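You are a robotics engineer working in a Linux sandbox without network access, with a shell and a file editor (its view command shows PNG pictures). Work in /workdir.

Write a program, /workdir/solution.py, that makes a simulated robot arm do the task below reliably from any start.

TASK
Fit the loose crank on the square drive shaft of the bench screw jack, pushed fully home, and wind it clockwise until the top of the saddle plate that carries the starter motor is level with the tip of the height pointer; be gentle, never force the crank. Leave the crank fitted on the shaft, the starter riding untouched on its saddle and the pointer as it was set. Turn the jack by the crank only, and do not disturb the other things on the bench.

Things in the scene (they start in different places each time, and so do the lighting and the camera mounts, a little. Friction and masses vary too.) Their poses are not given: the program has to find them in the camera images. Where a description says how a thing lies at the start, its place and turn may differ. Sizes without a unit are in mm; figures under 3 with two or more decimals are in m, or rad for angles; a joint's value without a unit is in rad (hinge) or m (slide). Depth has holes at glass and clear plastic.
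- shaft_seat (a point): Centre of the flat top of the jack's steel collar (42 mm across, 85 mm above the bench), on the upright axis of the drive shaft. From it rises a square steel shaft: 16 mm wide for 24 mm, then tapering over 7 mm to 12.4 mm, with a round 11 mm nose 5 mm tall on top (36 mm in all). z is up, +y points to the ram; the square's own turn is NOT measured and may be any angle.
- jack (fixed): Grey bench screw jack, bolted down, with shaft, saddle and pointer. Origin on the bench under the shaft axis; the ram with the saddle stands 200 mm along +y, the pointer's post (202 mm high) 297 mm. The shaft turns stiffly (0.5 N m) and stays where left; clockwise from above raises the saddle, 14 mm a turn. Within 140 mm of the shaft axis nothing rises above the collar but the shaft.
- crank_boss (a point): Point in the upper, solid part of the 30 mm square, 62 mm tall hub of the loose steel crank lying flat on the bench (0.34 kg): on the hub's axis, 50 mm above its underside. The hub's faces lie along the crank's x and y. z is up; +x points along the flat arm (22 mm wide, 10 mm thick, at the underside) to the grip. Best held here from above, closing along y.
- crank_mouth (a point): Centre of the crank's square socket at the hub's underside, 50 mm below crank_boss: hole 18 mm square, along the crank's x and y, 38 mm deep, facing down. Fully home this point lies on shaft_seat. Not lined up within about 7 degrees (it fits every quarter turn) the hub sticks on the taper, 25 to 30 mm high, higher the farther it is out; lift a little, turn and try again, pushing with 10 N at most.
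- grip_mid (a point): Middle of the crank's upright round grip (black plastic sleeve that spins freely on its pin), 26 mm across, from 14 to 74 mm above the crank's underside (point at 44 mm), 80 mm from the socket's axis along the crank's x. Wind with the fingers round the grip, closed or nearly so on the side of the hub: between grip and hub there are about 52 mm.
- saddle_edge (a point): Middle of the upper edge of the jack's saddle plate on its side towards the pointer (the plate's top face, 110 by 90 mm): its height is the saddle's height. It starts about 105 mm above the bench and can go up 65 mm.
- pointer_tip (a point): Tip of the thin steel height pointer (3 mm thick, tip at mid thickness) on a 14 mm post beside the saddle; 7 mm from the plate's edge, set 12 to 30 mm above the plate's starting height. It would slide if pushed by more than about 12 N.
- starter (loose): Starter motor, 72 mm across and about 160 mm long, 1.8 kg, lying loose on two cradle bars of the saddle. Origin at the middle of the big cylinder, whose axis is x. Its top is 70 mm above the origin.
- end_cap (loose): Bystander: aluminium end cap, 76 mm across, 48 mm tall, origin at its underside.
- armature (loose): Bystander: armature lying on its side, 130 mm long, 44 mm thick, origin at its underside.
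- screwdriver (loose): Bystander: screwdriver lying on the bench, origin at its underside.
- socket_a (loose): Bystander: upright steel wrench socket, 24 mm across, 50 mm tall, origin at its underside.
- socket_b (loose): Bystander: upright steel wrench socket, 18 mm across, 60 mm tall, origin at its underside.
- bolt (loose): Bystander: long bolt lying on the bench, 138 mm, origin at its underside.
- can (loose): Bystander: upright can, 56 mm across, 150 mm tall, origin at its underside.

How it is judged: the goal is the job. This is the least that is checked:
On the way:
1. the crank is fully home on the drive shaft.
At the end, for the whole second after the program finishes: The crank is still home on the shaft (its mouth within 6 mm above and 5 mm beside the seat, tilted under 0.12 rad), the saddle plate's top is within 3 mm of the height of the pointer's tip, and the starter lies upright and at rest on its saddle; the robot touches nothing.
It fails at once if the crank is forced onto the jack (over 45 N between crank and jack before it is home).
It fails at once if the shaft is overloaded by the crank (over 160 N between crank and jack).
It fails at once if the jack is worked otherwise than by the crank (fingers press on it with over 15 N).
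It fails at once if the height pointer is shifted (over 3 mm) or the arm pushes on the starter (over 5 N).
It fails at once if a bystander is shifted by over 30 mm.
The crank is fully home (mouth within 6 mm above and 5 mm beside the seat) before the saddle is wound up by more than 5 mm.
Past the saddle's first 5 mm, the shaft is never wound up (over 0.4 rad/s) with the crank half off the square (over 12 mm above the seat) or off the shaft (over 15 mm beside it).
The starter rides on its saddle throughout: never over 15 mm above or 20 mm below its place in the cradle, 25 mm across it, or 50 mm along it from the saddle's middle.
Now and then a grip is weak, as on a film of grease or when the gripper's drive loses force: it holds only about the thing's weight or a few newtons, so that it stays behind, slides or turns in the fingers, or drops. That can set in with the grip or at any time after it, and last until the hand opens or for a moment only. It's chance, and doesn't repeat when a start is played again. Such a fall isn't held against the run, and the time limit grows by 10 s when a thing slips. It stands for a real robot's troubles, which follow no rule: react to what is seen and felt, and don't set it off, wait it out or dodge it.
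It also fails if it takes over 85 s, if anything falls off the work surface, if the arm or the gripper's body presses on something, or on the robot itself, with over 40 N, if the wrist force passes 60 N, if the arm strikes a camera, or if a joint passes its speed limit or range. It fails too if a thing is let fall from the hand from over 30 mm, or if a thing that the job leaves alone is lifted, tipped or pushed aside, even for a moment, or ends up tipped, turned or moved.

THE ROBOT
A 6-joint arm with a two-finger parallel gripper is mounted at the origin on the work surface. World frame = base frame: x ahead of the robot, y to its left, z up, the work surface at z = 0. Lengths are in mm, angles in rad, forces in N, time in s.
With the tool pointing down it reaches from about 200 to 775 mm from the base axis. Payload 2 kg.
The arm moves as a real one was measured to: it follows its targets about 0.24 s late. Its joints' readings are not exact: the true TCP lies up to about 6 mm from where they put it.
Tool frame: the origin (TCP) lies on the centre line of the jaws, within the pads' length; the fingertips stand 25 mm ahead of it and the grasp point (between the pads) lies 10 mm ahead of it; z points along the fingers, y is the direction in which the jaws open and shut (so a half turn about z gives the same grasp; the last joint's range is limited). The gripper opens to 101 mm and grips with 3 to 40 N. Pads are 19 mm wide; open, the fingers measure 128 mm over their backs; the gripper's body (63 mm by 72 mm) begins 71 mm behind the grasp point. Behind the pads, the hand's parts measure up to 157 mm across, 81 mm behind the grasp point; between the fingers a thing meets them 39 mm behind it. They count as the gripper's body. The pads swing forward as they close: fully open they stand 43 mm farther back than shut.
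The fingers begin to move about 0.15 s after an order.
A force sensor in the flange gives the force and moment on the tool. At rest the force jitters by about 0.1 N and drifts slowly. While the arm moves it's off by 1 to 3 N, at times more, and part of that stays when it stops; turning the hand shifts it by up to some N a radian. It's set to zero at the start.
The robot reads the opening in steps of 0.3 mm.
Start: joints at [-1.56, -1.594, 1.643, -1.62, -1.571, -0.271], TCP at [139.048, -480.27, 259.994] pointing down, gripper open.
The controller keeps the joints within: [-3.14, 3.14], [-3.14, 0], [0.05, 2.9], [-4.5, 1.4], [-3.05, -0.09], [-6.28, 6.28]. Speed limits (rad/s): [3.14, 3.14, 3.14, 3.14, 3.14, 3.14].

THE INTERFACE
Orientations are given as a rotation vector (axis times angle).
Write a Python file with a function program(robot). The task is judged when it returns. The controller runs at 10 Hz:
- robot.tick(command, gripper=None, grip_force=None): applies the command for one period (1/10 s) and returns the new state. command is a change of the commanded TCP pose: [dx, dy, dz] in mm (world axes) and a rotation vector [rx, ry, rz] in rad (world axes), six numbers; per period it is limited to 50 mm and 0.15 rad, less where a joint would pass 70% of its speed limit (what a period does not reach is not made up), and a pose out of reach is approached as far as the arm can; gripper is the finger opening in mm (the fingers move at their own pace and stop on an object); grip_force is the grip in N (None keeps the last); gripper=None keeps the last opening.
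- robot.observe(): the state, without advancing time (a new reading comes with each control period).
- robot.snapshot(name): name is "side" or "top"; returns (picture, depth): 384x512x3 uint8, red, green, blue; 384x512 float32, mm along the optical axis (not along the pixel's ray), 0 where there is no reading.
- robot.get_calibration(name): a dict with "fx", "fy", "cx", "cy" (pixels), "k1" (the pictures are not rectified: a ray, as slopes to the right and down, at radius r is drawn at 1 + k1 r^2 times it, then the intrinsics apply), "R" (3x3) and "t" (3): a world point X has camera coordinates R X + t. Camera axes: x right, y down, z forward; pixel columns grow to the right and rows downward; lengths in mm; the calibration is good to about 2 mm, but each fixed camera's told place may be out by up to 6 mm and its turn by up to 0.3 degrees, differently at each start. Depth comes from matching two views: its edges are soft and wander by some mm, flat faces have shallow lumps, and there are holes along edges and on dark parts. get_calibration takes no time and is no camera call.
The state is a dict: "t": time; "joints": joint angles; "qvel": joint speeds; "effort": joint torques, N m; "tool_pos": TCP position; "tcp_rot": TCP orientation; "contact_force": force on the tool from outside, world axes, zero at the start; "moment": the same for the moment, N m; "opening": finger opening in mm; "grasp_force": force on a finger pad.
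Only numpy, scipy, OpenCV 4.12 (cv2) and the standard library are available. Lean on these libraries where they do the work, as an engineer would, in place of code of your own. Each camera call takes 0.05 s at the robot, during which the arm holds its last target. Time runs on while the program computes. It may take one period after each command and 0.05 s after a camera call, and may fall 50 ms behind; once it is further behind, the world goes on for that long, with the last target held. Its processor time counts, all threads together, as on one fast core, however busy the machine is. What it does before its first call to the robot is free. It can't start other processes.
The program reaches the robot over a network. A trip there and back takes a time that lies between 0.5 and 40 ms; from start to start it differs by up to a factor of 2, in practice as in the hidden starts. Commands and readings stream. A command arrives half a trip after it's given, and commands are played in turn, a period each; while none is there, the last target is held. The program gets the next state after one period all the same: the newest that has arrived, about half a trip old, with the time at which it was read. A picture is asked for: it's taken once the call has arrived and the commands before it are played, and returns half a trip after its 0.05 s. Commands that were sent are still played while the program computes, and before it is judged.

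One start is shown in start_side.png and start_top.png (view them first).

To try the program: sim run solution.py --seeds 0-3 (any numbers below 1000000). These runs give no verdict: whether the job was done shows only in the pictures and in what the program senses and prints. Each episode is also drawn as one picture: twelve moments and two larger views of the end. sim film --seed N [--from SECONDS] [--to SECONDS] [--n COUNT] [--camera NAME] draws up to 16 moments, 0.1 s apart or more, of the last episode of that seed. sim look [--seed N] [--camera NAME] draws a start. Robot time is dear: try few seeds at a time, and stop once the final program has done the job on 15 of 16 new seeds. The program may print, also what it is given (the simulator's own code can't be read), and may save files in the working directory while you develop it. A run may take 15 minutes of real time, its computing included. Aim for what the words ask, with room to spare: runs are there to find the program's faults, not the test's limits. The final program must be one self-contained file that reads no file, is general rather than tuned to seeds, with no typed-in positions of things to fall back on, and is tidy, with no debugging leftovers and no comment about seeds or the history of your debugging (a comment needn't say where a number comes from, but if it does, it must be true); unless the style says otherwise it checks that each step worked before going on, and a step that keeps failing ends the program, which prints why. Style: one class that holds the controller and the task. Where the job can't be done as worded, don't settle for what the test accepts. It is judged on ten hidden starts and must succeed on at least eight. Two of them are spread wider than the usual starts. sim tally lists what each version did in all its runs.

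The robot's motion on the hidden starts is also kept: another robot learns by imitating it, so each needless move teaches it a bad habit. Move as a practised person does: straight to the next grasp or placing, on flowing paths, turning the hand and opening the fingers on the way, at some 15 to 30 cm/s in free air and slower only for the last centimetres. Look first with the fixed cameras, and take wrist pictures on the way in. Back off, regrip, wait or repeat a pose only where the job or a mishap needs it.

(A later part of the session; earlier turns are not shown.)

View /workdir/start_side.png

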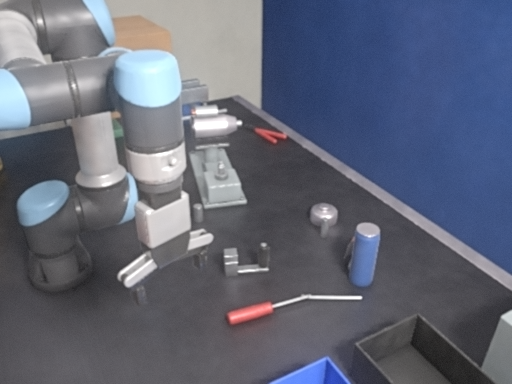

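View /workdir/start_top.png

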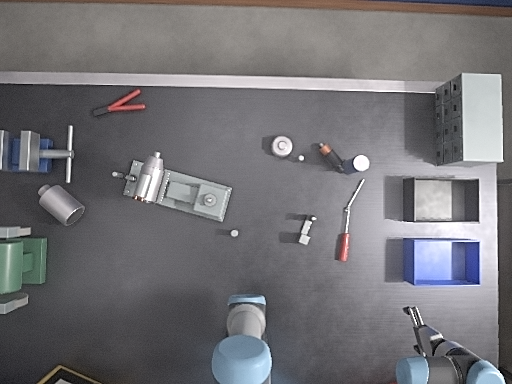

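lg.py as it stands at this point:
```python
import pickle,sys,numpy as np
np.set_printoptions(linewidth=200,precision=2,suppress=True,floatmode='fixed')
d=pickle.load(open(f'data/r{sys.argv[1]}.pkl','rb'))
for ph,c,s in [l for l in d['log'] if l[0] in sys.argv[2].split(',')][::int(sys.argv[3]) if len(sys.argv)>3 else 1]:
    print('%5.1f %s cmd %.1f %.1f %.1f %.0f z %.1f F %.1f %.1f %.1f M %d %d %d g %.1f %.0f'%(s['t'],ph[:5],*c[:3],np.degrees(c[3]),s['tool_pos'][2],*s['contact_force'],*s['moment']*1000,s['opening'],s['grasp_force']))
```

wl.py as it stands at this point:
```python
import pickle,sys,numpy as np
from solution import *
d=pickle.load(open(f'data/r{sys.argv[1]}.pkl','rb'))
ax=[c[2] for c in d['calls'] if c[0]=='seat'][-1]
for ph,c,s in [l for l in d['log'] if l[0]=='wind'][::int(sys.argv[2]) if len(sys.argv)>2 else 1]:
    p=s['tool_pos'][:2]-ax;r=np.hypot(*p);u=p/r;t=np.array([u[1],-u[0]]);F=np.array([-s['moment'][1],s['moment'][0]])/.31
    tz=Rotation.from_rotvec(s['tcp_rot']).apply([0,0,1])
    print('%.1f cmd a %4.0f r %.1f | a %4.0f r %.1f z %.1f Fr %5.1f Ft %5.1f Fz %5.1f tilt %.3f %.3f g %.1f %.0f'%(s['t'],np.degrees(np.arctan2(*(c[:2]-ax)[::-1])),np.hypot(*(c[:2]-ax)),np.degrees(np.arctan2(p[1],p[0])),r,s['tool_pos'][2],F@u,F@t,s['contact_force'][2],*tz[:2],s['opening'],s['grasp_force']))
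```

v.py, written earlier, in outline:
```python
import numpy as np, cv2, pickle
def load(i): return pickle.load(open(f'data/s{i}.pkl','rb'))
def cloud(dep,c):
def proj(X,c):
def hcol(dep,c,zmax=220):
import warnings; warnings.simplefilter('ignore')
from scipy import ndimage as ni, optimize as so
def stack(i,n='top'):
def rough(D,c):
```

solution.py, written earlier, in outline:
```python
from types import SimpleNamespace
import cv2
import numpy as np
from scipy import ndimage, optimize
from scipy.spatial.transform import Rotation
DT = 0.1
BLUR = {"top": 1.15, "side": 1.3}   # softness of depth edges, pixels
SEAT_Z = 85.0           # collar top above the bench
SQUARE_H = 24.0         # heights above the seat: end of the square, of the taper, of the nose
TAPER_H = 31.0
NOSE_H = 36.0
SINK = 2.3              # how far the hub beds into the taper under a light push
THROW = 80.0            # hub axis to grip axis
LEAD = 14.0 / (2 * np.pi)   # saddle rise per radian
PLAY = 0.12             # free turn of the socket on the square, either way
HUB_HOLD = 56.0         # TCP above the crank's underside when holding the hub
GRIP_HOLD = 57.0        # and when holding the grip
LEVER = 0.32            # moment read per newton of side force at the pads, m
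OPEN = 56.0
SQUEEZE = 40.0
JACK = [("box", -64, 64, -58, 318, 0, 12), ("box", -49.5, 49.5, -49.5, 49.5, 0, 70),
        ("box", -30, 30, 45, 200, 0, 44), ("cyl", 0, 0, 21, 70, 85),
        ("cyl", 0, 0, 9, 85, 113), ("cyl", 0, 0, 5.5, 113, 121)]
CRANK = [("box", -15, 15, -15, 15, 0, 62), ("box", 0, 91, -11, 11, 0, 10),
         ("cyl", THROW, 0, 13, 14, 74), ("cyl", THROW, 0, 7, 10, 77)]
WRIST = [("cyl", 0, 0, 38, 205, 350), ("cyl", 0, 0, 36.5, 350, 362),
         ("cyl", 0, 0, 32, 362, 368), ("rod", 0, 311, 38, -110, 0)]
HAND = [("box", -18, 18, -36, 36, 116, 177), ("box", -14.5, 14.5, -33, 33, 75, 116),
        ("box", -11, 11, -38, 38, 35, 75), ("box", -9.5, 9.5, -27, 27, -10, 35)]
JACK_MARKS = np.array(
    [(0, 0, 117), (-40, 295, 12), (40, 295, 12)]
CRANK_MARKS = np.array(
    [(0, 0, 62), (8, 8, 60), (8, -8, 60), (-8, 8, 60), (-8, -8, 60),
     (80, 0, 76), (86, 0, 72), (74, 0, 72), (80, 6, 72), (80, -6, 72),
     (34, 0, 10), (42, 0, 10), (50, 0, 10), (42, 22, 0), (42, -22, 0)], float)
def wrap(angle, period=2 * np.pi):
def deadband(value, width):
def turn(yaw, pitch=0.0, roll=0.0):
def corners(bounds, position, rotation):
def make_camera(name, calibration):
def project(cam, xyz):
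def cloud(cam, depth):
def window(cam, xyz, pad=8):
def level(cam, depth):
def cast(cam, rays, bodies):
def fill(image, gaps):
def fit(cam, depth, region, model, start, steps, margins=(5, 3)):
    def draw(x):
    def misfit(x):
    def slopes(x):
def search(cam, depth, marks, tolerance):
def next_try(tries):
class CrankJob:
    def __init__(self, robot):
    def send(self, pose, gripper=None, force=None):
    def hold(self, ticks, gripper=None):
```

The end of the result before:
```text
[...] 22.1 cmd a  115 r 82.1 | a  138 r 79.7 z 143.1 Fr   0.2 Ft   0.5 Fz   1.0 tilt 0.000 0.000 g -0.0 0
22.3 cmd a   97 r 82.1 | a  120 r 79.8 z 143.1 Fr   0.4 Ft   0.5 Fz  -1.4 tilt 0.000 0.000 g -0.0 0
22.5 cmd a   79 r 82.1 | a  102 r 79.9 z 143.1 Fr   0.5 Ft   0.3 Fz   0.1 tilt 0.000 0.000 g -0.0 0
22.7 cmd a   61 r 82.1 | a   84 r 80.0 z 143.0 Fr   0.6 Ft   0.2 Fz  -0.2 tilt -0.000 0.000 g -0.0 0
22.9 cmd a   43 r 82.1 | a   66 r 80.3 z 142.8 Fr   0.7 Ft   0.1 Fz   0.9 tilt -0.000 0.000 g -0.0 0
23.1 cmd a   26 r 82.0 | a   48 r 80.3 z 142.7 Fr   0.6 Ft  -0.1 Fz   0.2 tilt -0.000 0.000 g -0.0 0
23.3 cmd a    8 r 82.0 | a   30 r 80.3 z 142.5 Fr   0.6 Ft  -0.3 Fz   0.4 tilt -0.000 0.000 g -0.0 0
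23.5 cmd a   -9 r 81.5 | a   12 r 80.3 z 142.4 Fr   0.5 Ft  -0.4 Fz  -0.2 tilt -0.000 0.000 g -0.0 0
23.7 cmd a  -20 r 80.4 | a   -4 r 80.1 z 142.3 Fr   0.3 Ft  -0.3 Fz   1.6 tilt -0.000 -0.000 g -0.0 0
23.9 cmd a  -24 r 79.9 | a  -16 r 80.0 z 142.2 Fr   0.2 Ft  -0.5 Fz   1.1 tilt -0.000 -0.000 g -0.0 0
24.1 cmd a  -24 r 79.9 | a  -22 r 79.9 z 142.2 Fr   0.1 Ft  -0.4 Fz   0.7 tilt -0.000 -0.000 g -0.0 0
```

```bash
cd /workdir; python3 lg.py 4 carry,approach; sim film --seed 4 --from 6.2 --to 8.6 --n 16 --camera side; python3 wl.py 5 3; python3 wl.py 6 3; python3 lg.py 6 press 2; python3 lg.py 5 press,seat 2
```

View /workdir/pics/film_18_4.png

```text
  6.1 carry cmd 410.1 -128.7 60.6 21 z 56.4 F 1.1 4.1 1.2 M -173 -179 27 g 29.1 36
  6.2 carry cmd 410.1 -128.7 73.7 21 z 57.1 F 1.8 4.0 -1.3 M -173 -167 6 g 29.7 9
  6.3 carry cmd 410.1 -128.7 93.7 21 z 61.7 F 0.6 3.0 -1.2 M -177 -121 10 g 29.7 8
  6.4 carry cmd 410.1 -128.7 118.4 21 z 71.8 F 2.0 3.3 -1.6 M -26 -81 10 g 29.7 8
  6.5 carry cmd 410.1 -128.7 144.6 21 z 87.8 F 0.7 5.0 -1.1 M 102 -31 14 g 22.0 0
  6.6 carry cmd 412.7 -126.2 169.2 21 z 108.5 F 1.1 4.8 -0.8 M 111 -35 14 g 1.9 0
  6.7 carry cmd 420.5 -118.6 189.3 19 z 131.7 F 1.2 3.2 -0.9 M 58 19 13 g 0.0 0
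  6.8 carry cmd 433.0 -106.6 202.4 16 z 154.8 F -0.2 5.5 -1.2 M 55 33 18 g -0.0 0
  6.9 carry cmd 449.2 -91.0 207.0 12 z 175.0 F 1.8 4.9 0.9 M 46 33 24 g -0.0 0
  7.0 carry cmd 468.0 -72.7 207.0 7 z 190.1 F 1.7 3.6 1.1 M 62 51 18 g -0.0 0
  7.1 carry cmd 488.3 -53.2 207.0 2 z 199.2 F 0.2 3.9 -0.3 M 97 23 27 g -0.0 0
  7.2 carry cmd 508.5 -33.6 207.0 -3 z 203.8 F 0.4 3.9 -0.3 M 85 -14 20 g -0.0 0
  7.3 carry cmd 527.4 -15.4 207.0 -7 z 206.0 F 3.6 4.0 1.2 M 121 -29 36 g -0.0 0
  7.4 carry cmd 543.6 0.2 207.0 -11 z 207.0 F 1.6 4.4 0.1 M 127 -50 39 g -0.0 0
  7.5 carry cmd 556.0 12.2 207.0 -14 z 207.4 F 1.3 4.3 1.0 M 174 -92 40 g -0.0 0
  7.6 carry cmd 563.8 19.8 207.0 -16 z 207.5 F 3.3 5.9 1.8 M 186 -137 39 g -0.0 0
  7.7 carry cmd 566.5 22.4 207.0 -17 z 207.4 F 4.5 5.9 0.5 M 209 -156 42 g -0.0 0
  7.8 carry cmd 566.5 22.4 207.0 -17 z 207.2 F 4.4 4.9 -0.6 M 198 -152 40 g -0.0 0
  7.9 carry cmd 566.5 22.4 207.0 -17 z 207.1 F 3.6 6.2 0.1 M 193 -112 61 g -0.0 0
  8.0 carry cmd 566.5 22.4 207.0 -17 z 207.0 F 2.9 6.3 -0.2 M 173 -105 49 g -0.0 0
  8.4 appro cmd 566.7 22.5 205.2 -17 z 207.0 F 3.1 5.2 -0.1 M 158 -91 50 g -0.0 0
  8.5 appro cmd 567.3 22.9 200.4 -17 z 206.6 F 2.4 5.4 0.3 M 156 -85 51 g -0.0 0
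  8.6 appro cmd 568.2 23.5 193.8 -17 z 204.9 F 2.4 4.1 -0.1 M 117 -71 28 g -0.0 0
  8.7 appro cmd 569.1 24.0 187.2 -17 z 201.2 F 3.2 5.0 -0.0 M 138 -82 56 g -0.0 0
  8.8 appro cmd 569.7 24.4 182.4 -17 z 196.2 F 3.2 5.5 1.1 M 141 -82 48 g -0.0 0
  8.9 appro cmd 569.9 24.6 180.6 -17 z 190.7 F 3.4 5.5 0.9 M 144 -116 49 g -0.0 0
picture: /workdir/pics/part_0_4.png
20.2 cmd a  -58 r 80.0 | a  -58 r 80.1 z 142.2 Fr   1.5 Ft   0.4 Fz   2.0 tilt 0.000 -0.000 g 24.5 35
20.5 cmd a  -67 r 80.5 | a  -60 r 80.1 z 142.2 Fr   0.5 Ft  -1.3 Fz   1.2 tilt 0.001 0.000 g 24.5 35
20.8 cmd a  -90 r 81.4 | a  -70 r 79.8 z 142.7 Fr  -3.2 Ft  -9.7 Fz   1.1 tilt 0.003 0.002 g 24.5 36
21.1 cmd a -117 r 81.0 | a  -93 r 79.4 z 143.3 Fr  -0.4 Ft -10.7 Fz   5.6 tilt 0.004 0.000 g 24.5 36
21.4 cmd a -143 r 81.6 | a -120 r 79.2 z 143.8 Fr   6.6 Ft -11.3 Fz  12.9 tilt 0.005 -0.003 g 24.5 38
21.7 cmd a -170 r 83.7 | a -147 r 80.2 z 143.7 Fr  14.3 Ft -11.0 Fz  18.4 tilt 0.003 -0.004 g 24.5 42
22.0 cmd a  164 r 85.9 | a -174 r 82.1 z 143.8 Fr  11.6 Ft  -9.9 Fz  15.1 tilt 0.000 -0.003 g 24.5 40
22.3 cmd a  137 r 86.5 | a  160 r 83.9 z 144.1 Fr   6.3 Ft  -9.7 Fz   7.9 tilt -0.001 -0.001 g 24.5 38
22.6 cmd a  111 r 86.8 | a  134 r 84.8 z 144.2 Fr   6.2 Ft  -9.9 Fz   6.7 tilt -0.002 -0.000 g 24.5 37
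22.9 cmd a   84 r 86.5 | a  107 r 85.1 z 144.4 Fr   1.9 Ft  -9.7 Fz   6.0 tilt -0.002 0.000 g 24.5 37
23.2 cmd a   57 r 85.3 | a   80 r 84.5 z 144.4 Fr  -2.6 Ft  -9.2 Fz   6.4 tilt -0.002 0.000 g 24.5 38
23.5 cmd a   30 r 83.7 | a   53 r 83.1 z 144.4 Fr  -5.4 Ft  -8.4 Fz   8.5 tilt -0.001 0.001 g 24.5 39
23.8 cmd a    2 r 82.5 | a   26 r 81.5 z 144.3 Fr  -4.7 Ft  -7.3 Fz   5.6 tilt -0.001 0.001 g 24.5 40
24.1 cmd a  -26 r 82.3 | a   -2 r 80.1 z 144.1 Fr  -4.5 Ft  -7.1 Fz   2.8 tilt -0.001 0.002 g 24.5 38
24.4 cmd a  -52 r 81.6 | a  -30 r 79.3 z 143.9 Fr  -7.7 Ft  -7.8 Fz   0.3 tilt -0.001 0.003 g 24.5 37
24.7 cmd a  -66 r 79.3 | a  -54 r 78.6 z 144.1 Fr  -8.2 Ft  -8.3 Fz  -1.2 tilt -0.000 0.003 g 24.5 37
25.0 cmd a  -68 r 78.3 | a  -65 r 78.1 z 144.3 Fr  -4.8 Ft  -8.4 Fz   0.7 tilt 0.002 0.002 g 24.5 37
17.7 cmd a  -14 r 80.0 | a  -14 r 80.1 z 140.2 Fr  -0.4 Ft   0.9 Fz   1.5 tilt 0.000 -0.000 g 24.5 35
18.0 cmd a  -22 r 80.5 | a  -15 r 80.1 z 140.2 Fr   0.1 Ft  -0.9 Fz   0.9 tilt 0.001 0.000 g 24.5 36
18.3 cmd a  -45 r 82.0 | a  -26 r 80.3 z 140.1 Fr  -2.0 Ft  -1.6 Fz   0.8 tilt 0.000 0.000 g 24.5 36
18.6 cmd a  -72 r 81.4 | a  -49 r 80.1 z 140.5 Fr  -2.8 Ft  -9.0 Fz   2.6 tilt 0.002 0.002 g 24.5 36
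18.9 cmd a  -99 r 81.4 | a  -75 r 79.9 z 141.1 Fr  -0.2 Ft  -8.6 Fz   5.3 tilt 0.003 0.000 g 24.5 36
19.2 cmd a -126 r 81.7 | a -102 r 80.1 z 141.5 Fr   2.6 Ft  -8.5 Fz   5.1 tilt 0.004 -0.002 g 24.5 36
19.5 cmd a -152 r 82.7 | a -129 r 80.4 z 141.7 Fr   6.9 Ft  -8.6 Fz   7.7 tilt 0.003 -0.004 g 24.5 37
19.8 cmd a -179 r 84.0 | a -156 r 81.0 z 141.5 Fr   9.2 Ft  -8.6 Fz   9.8 tilt 0.001 -0.004 g 24.5 37
20.1 cmd a  155 r 84.7 | a  178 r 81.6 z 141.5 Fr   3.2 Ft  -8.7 Fz   8.1 tilt 0.001 -0.003 g 24.5 36
20.4 cmd a  128 r 83.9 | a  151 r 81.5 z 141.7 Fr  -1.4 Ft  -8.8 Fz   4.5 tilt 0.001 -0.002 g 24.5 36
20.7 cmd a  101 r 83.1 | a  124 r 80.9 z 141.9 Fr  -0.8 Ft  -8.8 Fz   5.5 tilt -0.001 -0.002 g 24.5 37
21.0 cmd a   74 r 82.4 | a   97 r 80.5 z 141.9 Fr  -2.2 Ft  -8.4 Fz   4.1 tilt -0.002 -0.001 g 24.5 37
21.3 cmd a   47 r 81.7 | a   70 r 80.1 z 141.7 Fr  -2.7 Ft  -8.0 Fz   1.7 tilt -0.002 -0.000 g 24.5 36
21.6 cmd a   20 r 81.5 | a   43 r 79.8 z 141.5 Fr  -1.3 Ft  -8.0 Fz   0.5 tilt -0.002 0.001 g 24.5 36
21.9 cmd a   -6 r 81.3 | a   16 r 79.6 z 141.4 Fr  -1.3 Ft  -8.1 Fz  -0.3 tilt -0.001 0.002 g 24.5 36
22.2 cmd a  -20 r 80.0 | a   -8 r 79.5 z 141.4 Fr  -1.2 Ft  -7.9 Fz  -1.2 tilt -0.001 0.002 g 24.5 36
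22.5 cmd a  -21 r 79.8 | a  -19 r 79.5 z 141.4 Fr  -1.2 Ft  -7.8 Fz  -1.6 tilt -0.000 0.002 g 24.5 36
  9.0 press cmd 471.6 -5.9 177.1 -14 z 183.0 F -3.1 0.4 -2.6 M -5 185 -64 g 29.1 36
  9.2 press cmd 471.6 -5.9 177.1 -14 z 178.1 F -3.8 -1.4 -3.6 M -28 190 -64 g 29.1 36
  9.4 press cmd 471.6 -5.9 176.1 -14 z 177.0 F -3.4 -1.5 -3.5 M -39 182 -34 g 29.1 36
  9.6 press cmd 471.6 -5.9 175.3 -14 z 176.1 F -3.4 -1.0 -2.7 M -37 190 -51 g 29.1 36
  9.8 press cmd 471.6 -5.9 174.4 -14 z 175.2 F -3.9 -0.6 -3.2 M -12 198 -74 g 29.1 36
 10.0 press cmd 471.6 -5.9 173.5 -14 z 174.3 F -3.7 0.1 -3.2 M 7 197 -80 g 29.1 36
 10.2 press cmd 471.6 -5.9 172.6 -14 z 173.4 F -3.7 -0.2 -2.4 M -18 212 -80 g 29.1 36
 10.4 press cmd 471.6 -5.9 171.7 -14 z 172.5 F -4.6 -0.6 -2.7 M -33 221 -83 g 29.1 36
 10.6 press cmd 471.6 -5.9 170.8 -14 z 171.6 F -4.0 -0.4 -2.5 M -14 218 -89 g 29.1 36
 10.8 press cmd 471.6 -5.9 169.9 -14 z 170.7 F -4.2 -0.4 -2.7 M -19 224 -74 g 29.1 36
 11.0 press cmd 471.6 -5.9 169.0 -14 z 169.8 F -4.8 -0.5 -2.9 M -2 228 -85 g 29.1 36
 11.2 press cmd 471.6 -5.9 167.7 -14 z 168.9 F -3.7 -0.6 -2.4 M -56 246 -52 g 29.1 36
 11.4 press cmd 471.6 -5.9 166.2 -14 z 167.8 F -5.0 -0.9 -1.0 M -186 585 -73 g 29.1 37
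 11.6 press cmd 471.2 -6.1 166.2 -14 z 166.6 F -5.7 -1.2 0.7 M -298 961 -91 g 29.1 37
 11.8 press cmd 470.5 -6.3 165.7 -14 z 166.1 F -5.1 -1.3 0.0 M -224 749 -77 g 29.1 37
 12.0 press cmd 470.2 -6.5 164.4 -14 z 165.5 F -4.7 -0.6 -1.4 M -159 393 -81 g 29.1 36
 12.2 press cmd 470.1 -6.6 162.8 -14 z 164.4 F -4.4 -1.0 -2.8 M -159 271 -84 g 29.1 36
 12.4 press cmd 470.1 -6.7 161.5 -14 z 163.0 F -4.3 -0.9 -2.3 M -93 231 -61 g 29.1 36
 12.6 press cmd 470.1 -6.6 160.1 -14 z 161.6 F -3.2 -1.6 -2.5 M -50 202 -45 g 29.1 36
 12.8 press cmd 470.1 -6.6 158.0 -14 z 160.1 F -4.3 -0.5 -3.0 M -60 211 -61 g 29.1 36
 13.0 press cmd 470.1 -6.6 155.3 -14 z 158.2 F -3.8 -0.5 -3.3 M -84 255 -81 g 29.1 36
 13.2 press cmd 470.1 -6.7 153.0 -14 z 155.8 F -3.5 -0.5 -2.8 M -105 292 -60 g 29.1 36
 13.4 press cmd 470.0 -6.7 150.6 -14 z 153.4 F -4.6 -0.9 -3.0 M -95 324 -79 g 29.1 36
 13.6 press cmd 470.0 -6.7 148.2 -14 z 151.0 F -4.4 -0.9 -2.8 M -79 334 -71 g 29.1 36
 13.8 press cmd 469.9 -6.7 145.8 -14 z 148.6 F -4.3 -0.3 -2.1 M -35 336 -81 g 29.1 36
 14.0 press cmd 469.9 -6.7 143.4 -14 z 146.2 F -4.1 -0.8 -3.2 M -3 297 -60 g 29.1 36
 14.2 press cmd 469.9 -6.7 142.2 -14 z 143.9 F -4.3 0.0 -2.5 M 14 306 -89 g 29.1 36
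 14.4 press cmd 469.9 -6.7 141.4 -14 z 142.4 F -4.4 0.2 -2.9 M 9 319 -88 g 29.1 36
 14.6 press cmd 469.9 -6.7 140.8 -14 z 141.7 F -8.1 0.6 5.3 M 273 1417 -86 g 29.1 37
 14.8 press cmd 468.9 -6.5 142.0 -14 z 141.6 F -7.5 0.2 5.2 M 218 1265 -79 g 29.1 37
 15.0 press cmd 468.5 -6.4 140.8 -14 z 141.7 F -2.3 -0.8 -3.0 M -157 -408 -88 g 29.1 36
 15.2 press cmd 469.1 -6.5 141.1 -14 z 141.5 F -4.3 0.0 7.3 M 142 439 -87 g 29.1 38
 15.4 press cmd 468.7 -6.4 141.9 -14 z 141.6 F -4.4 0.1 4.0 M 91 438 -84 g 29.1 37
 10.4 press cmd 520.2 158.1 179.1 -14 z 184.5 F 3.4 -3.3 -3.1 M -211 -166 86 g 29.1 36
 10.6 press cmd 520.2 158.1 179.1 -14 z 180.0 F 3.4 -3.2 -3.5 M -204 -152 87 g 29.1 36
 10.8 press cmd 520.2 158.1 178.0 -14 z 178.9 F 3.6 -3.2 -2.8 M -222 -151 87 g 29.1 36
 11.0 press cmd 520.2 158.1 177.2 -14 z 178.0 F 3.5 -3.2 -2.7 M -208 -155 78 g 29.1 36
 11.2 press cmd 520.2 158.1 176.2 -14 z 177.1 F 3.8 -3.2 -3.2 M -204 -168 78 g 29.1 36
 11.4 press cmd 520.2 158.1 175.3 -14 z 176.2 F 3.7 -2.8 -3.4 M -175 -153 90 g 29.1 36
 11.6 press cmd 520.2 158.1 174.4 -14 z 175.2 F 3.8 -2.5 -3.1 M -161 -157 96 g 29.1 36
 11.8 press cmd 520.2 158.1 173.5 -14 z 174.3 F 2.5 -3.2 -3.0 M -208 -119 59 g 29.1 36
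 12.0 press cmd 520.2 158.1 172.6 -14 z 173.4 F 3.4 -2.9 -2.9 M -195 -137 89 g 29.1 36
 12.2 press cmd 520.2 158.1 171.7 -14 z 172.6 F 3.4 -3.0 -1.2 M -206 -41 87 g 29.1 37
 12.4 press cmd 520.0 158.1 171.8 -14 z 172.0 F 2.5 -3.4 1.7 M -243 193 73 g 29.1 37
 12.6 press cmd 519.8 158.1 171.7 -14 z 171.9 F 2.6 -3.3 1.8 M -241 110 62 g 29.1 37
 12.8 seat cmd 519.6 158.1 172.6 -15 z 172.0 F 2.9 -3.2 1.2 M -200 -118 67 g 29.1 37
 13.0 seat cmd 519.4 157.8 172.6 -22 z 172.3 F 3.7 -2.7 -0.8 M -64 -518 101 g 29.1 37
 13.2 seat cmd 519.1 157.4 172.6 -33 z 172.5 F 3.9 -2.1 -1.9 M 36 -459 129 g 29.1 37
 13.4 seat cmd 518.8 156.9 172.6 -46 z 172.5 F 2.8 -2.7 -0.6 M 135 -367 106 g 29.1 37
 13.6 seat cmd 518.6 156.6 172.6 -55 z 172.5 F 3.2 -2.4 -0.5 M 92 -352 168 g 29.1 37
 13.8 seat cmd 518.5 156.5 172.6 -59 z 172.3 F 2.7 -4.5 -3.3 M -250 -194 155 g 29.1 36
 14.0 press cmd 518.5 156.5 171.0 -59 z 171.9 F 2.7 -4.8 -2.3 M -296 -96 171 g 29.1 36
 14.2 press cmd 518.4 156.5 169.6 -59 z 170.9 F 2.4 -4.4 -2.7 M -331 -166 157 g 29.1 36
 14.4 press cmd 518.5 156.4 168.2 -59 z 169.8 F 3.0 -5.5 -2.8 M -525 -283 164 g 29.1 36
 14.6 press cmd 518.5 156.2 167.1 -59 z 168.5 F 3.0 -5.6 -2.0 M -731 -382 147 g 29.1 36
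 14.8 press cmd 518.7 155.7 166.1 -59 z 167.3 F 2.7 -6.6 -1.3 M -829 -416 155 g 29.1 37
 15.0 press cmd 518.9 155.3 165.3 -59 z 166.3 F 2.7 -5.6 -1.2 M -735 -361 135 g 29.1 37
 15.2 press cmd 519.0 155.0 164.0 -59 z 165.3 F 1.9 -4.9 -2.2 M -482 -299 138 g 29.1 37
 15.4 press cmd 519.0 154.9 162.5 -59 z 164.1 F 3.0 -4.4 -3.3 M -173 -350 164 g 29.1 37
 15.6 press cmd 519.1 154.9 160.8 -59 z 162.7 F 3.0 -4.2 -3.1 M -83 -377 161 g 29.1 36
 15.8 press cmd 519.2 155.0 158.5 -59 z 161.0 F 2.9 -4.1 -2.9 M -125 -290 162 g 29.1 37
 16.0 press cmd 519.2 155.0 156.0 -59 z 158.7 F 2.3 -4.7 -2.8 M -189 -198 157 g 29.1 37
 16.2 press cmd 519.2 155.0 153.6 -59 z 156.3 F 2.6 -4.8 -3.5 M -209 -189 174 g 29.1 37
 16.4 press cmd 519.2 155.0 151.1 -59 z 153.9 F 2.9 -4.8 -3.2 M -232 -178 176 g 29.1 36
 16.6 press cmd 519.3 155.0 148.7 -58 z 151.5 F 3.0 -4.0 -3.4 M -208 -177 170 g 29.1 36
 16.8 press cmd 519.3 155.0 146.3 -58 z 149.0 F 1.8 -5.1 -2.0 M -304 -75 151 g 29.1 36
 17.0 press cmd 519.2 155.0 144.6 -58 z 146.7 F 2.7 -4.4 -2.6 M -259 -109 160 g 29.1 36
 17.2 press cmd 519.2 155.0 143.8 -58 z 144.9 F 2.6 -4.3 -3.2 M -245 -106 148 g 29.1 36
 17.4 press cmd 519.2 155.0 143.2 -58 z 143.8 F 2.0 -4.1 -2.9 M -224 -99 149 g 29.1 36
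 17.6 press cmd 519.2 155.0 142.4 -58 z 143.0 F 2.1 -4.6 -3.6 M -223 -100 153 g 29.1 36
 17.8 press cmd 519.2 155.0 141.6 -58 z 142.3 F 2.2 -4.4 -3.7 M -251 -117 154 g 29.1 36
```

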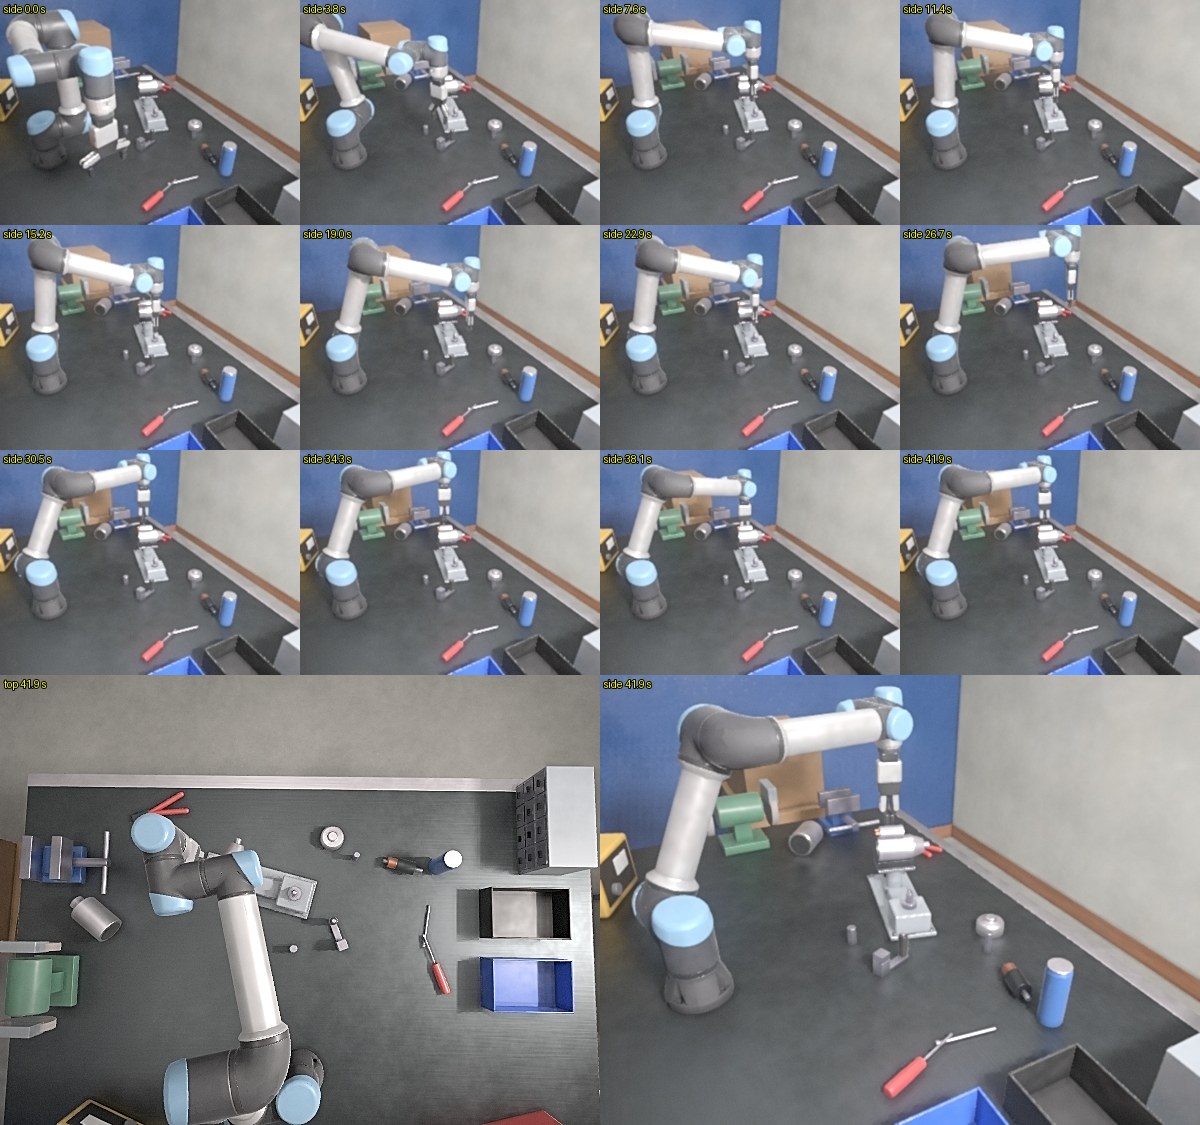

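```bash
cd /workdir; cat > pt.py <<'E'
import pickle,os,numpy as np,cv2,warnings
warnings.simplefilter('ignore')
from solution import *
np.set_printoptions(linewidth=220,precision=2,suppress=True)
TRUTH={4:127.6,5:134.1,6:121.9}
def get(s):
    f=f'data/p{s}.pkl'
    if os.path.exists(f): return pickle.load(open(f,'rb'))
    if s==0:
        from v import stack
        I,D,cal=stack(0)
    else:
        d=pickle.load(open(f'data/r{s}.pkl','rb'));P=[p for p in d['pics'] if p[1]=='top' and abs(p[4]['tool_pos'][0]-139.05)<.5];cal=d['cal']['top']
        D=np.array([p[3] for p in P],float);D[D==0]=np.nan;I=np.mean([p[2] for p in P],0)
    c=make_camera('top',cal);dd=np.nanmean(D,0);level(c,dd)
    j=CrankJob.find_jack(SimpleNamespace(top=c),dd)
    r=SimpleNamespace(c=c,d=dd,j=j,I=I.astype(np.float32),D=D[:,90:280,40:330].astype(np.float32),valid=np.isfinite(D).mean(0),sd=np.nanstd(D,0),n=len(D),s=s)
    pickle.dump(r,open(f,'wb'));return r
def col(x,a,b):
    im=cv2.applyColorMap(np.clip((np.nan_to_num(x)-a)/(b-a)*255,0,255).astype(np.uint8),cv2.COLORMAP_TURBO);im[np.isnan(x)]=0;return im
def post_rgb(r):
    j=r.j;y,x=np.meshgrid(np.arange(280,315,.25),np.arange(-20,20,.25))
    uv=project(r.c,np.dstack([x,y,0*x+202])@turn(j[2]).T+[*j[:2],0]).astype(np.float32)
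    im=cv2.remap(r.I[...,1].copy(),uv[...,0],uv[...,1],cv2.INTER_CUBIC)
    k=(-ndimage.gaussian_laplace(im,18,mode='nearest')).argmax();return np.r_[j[:2],0]+turn(j[2])@[x.flat[k],y.flat[k],0]
E
cat > a12.py <<'E'
from pt import *
rows=[]
for s in range(7):
    r=get(s);p=post_rgb(r);R=turn(r.j[2]);h=TRUTH.get(s,128)
    y,x=np.meshgrid(np.arange(45,-65,-1/7),np.arange(20,-20,-1/7))
    uv=project(r.c,np.dstack([x,y,0*x+h])@R.T+p).astype(np.float32)
    a=cv2.remap(r.I[...,::-1].astype(np.uint8).copy(),uv[...,0],uv[...,1],cv2.INTER_CUBIC)
    b=cv2.remap(col(cloud(r.c,r.d)[...,2],60,180),uv[...,0],uv[...,1],cv2.INTER_NEAREST)
    for im in (a,b): im[::70,::6]=im[::6,35::70]=(0,0,255)
    rows.append(np.hstack([a,b]))
cv2.imwrite('pics/a.png',np.vstack(rows))
E
python3 a12.py
```

View /workdir/pics/a.png

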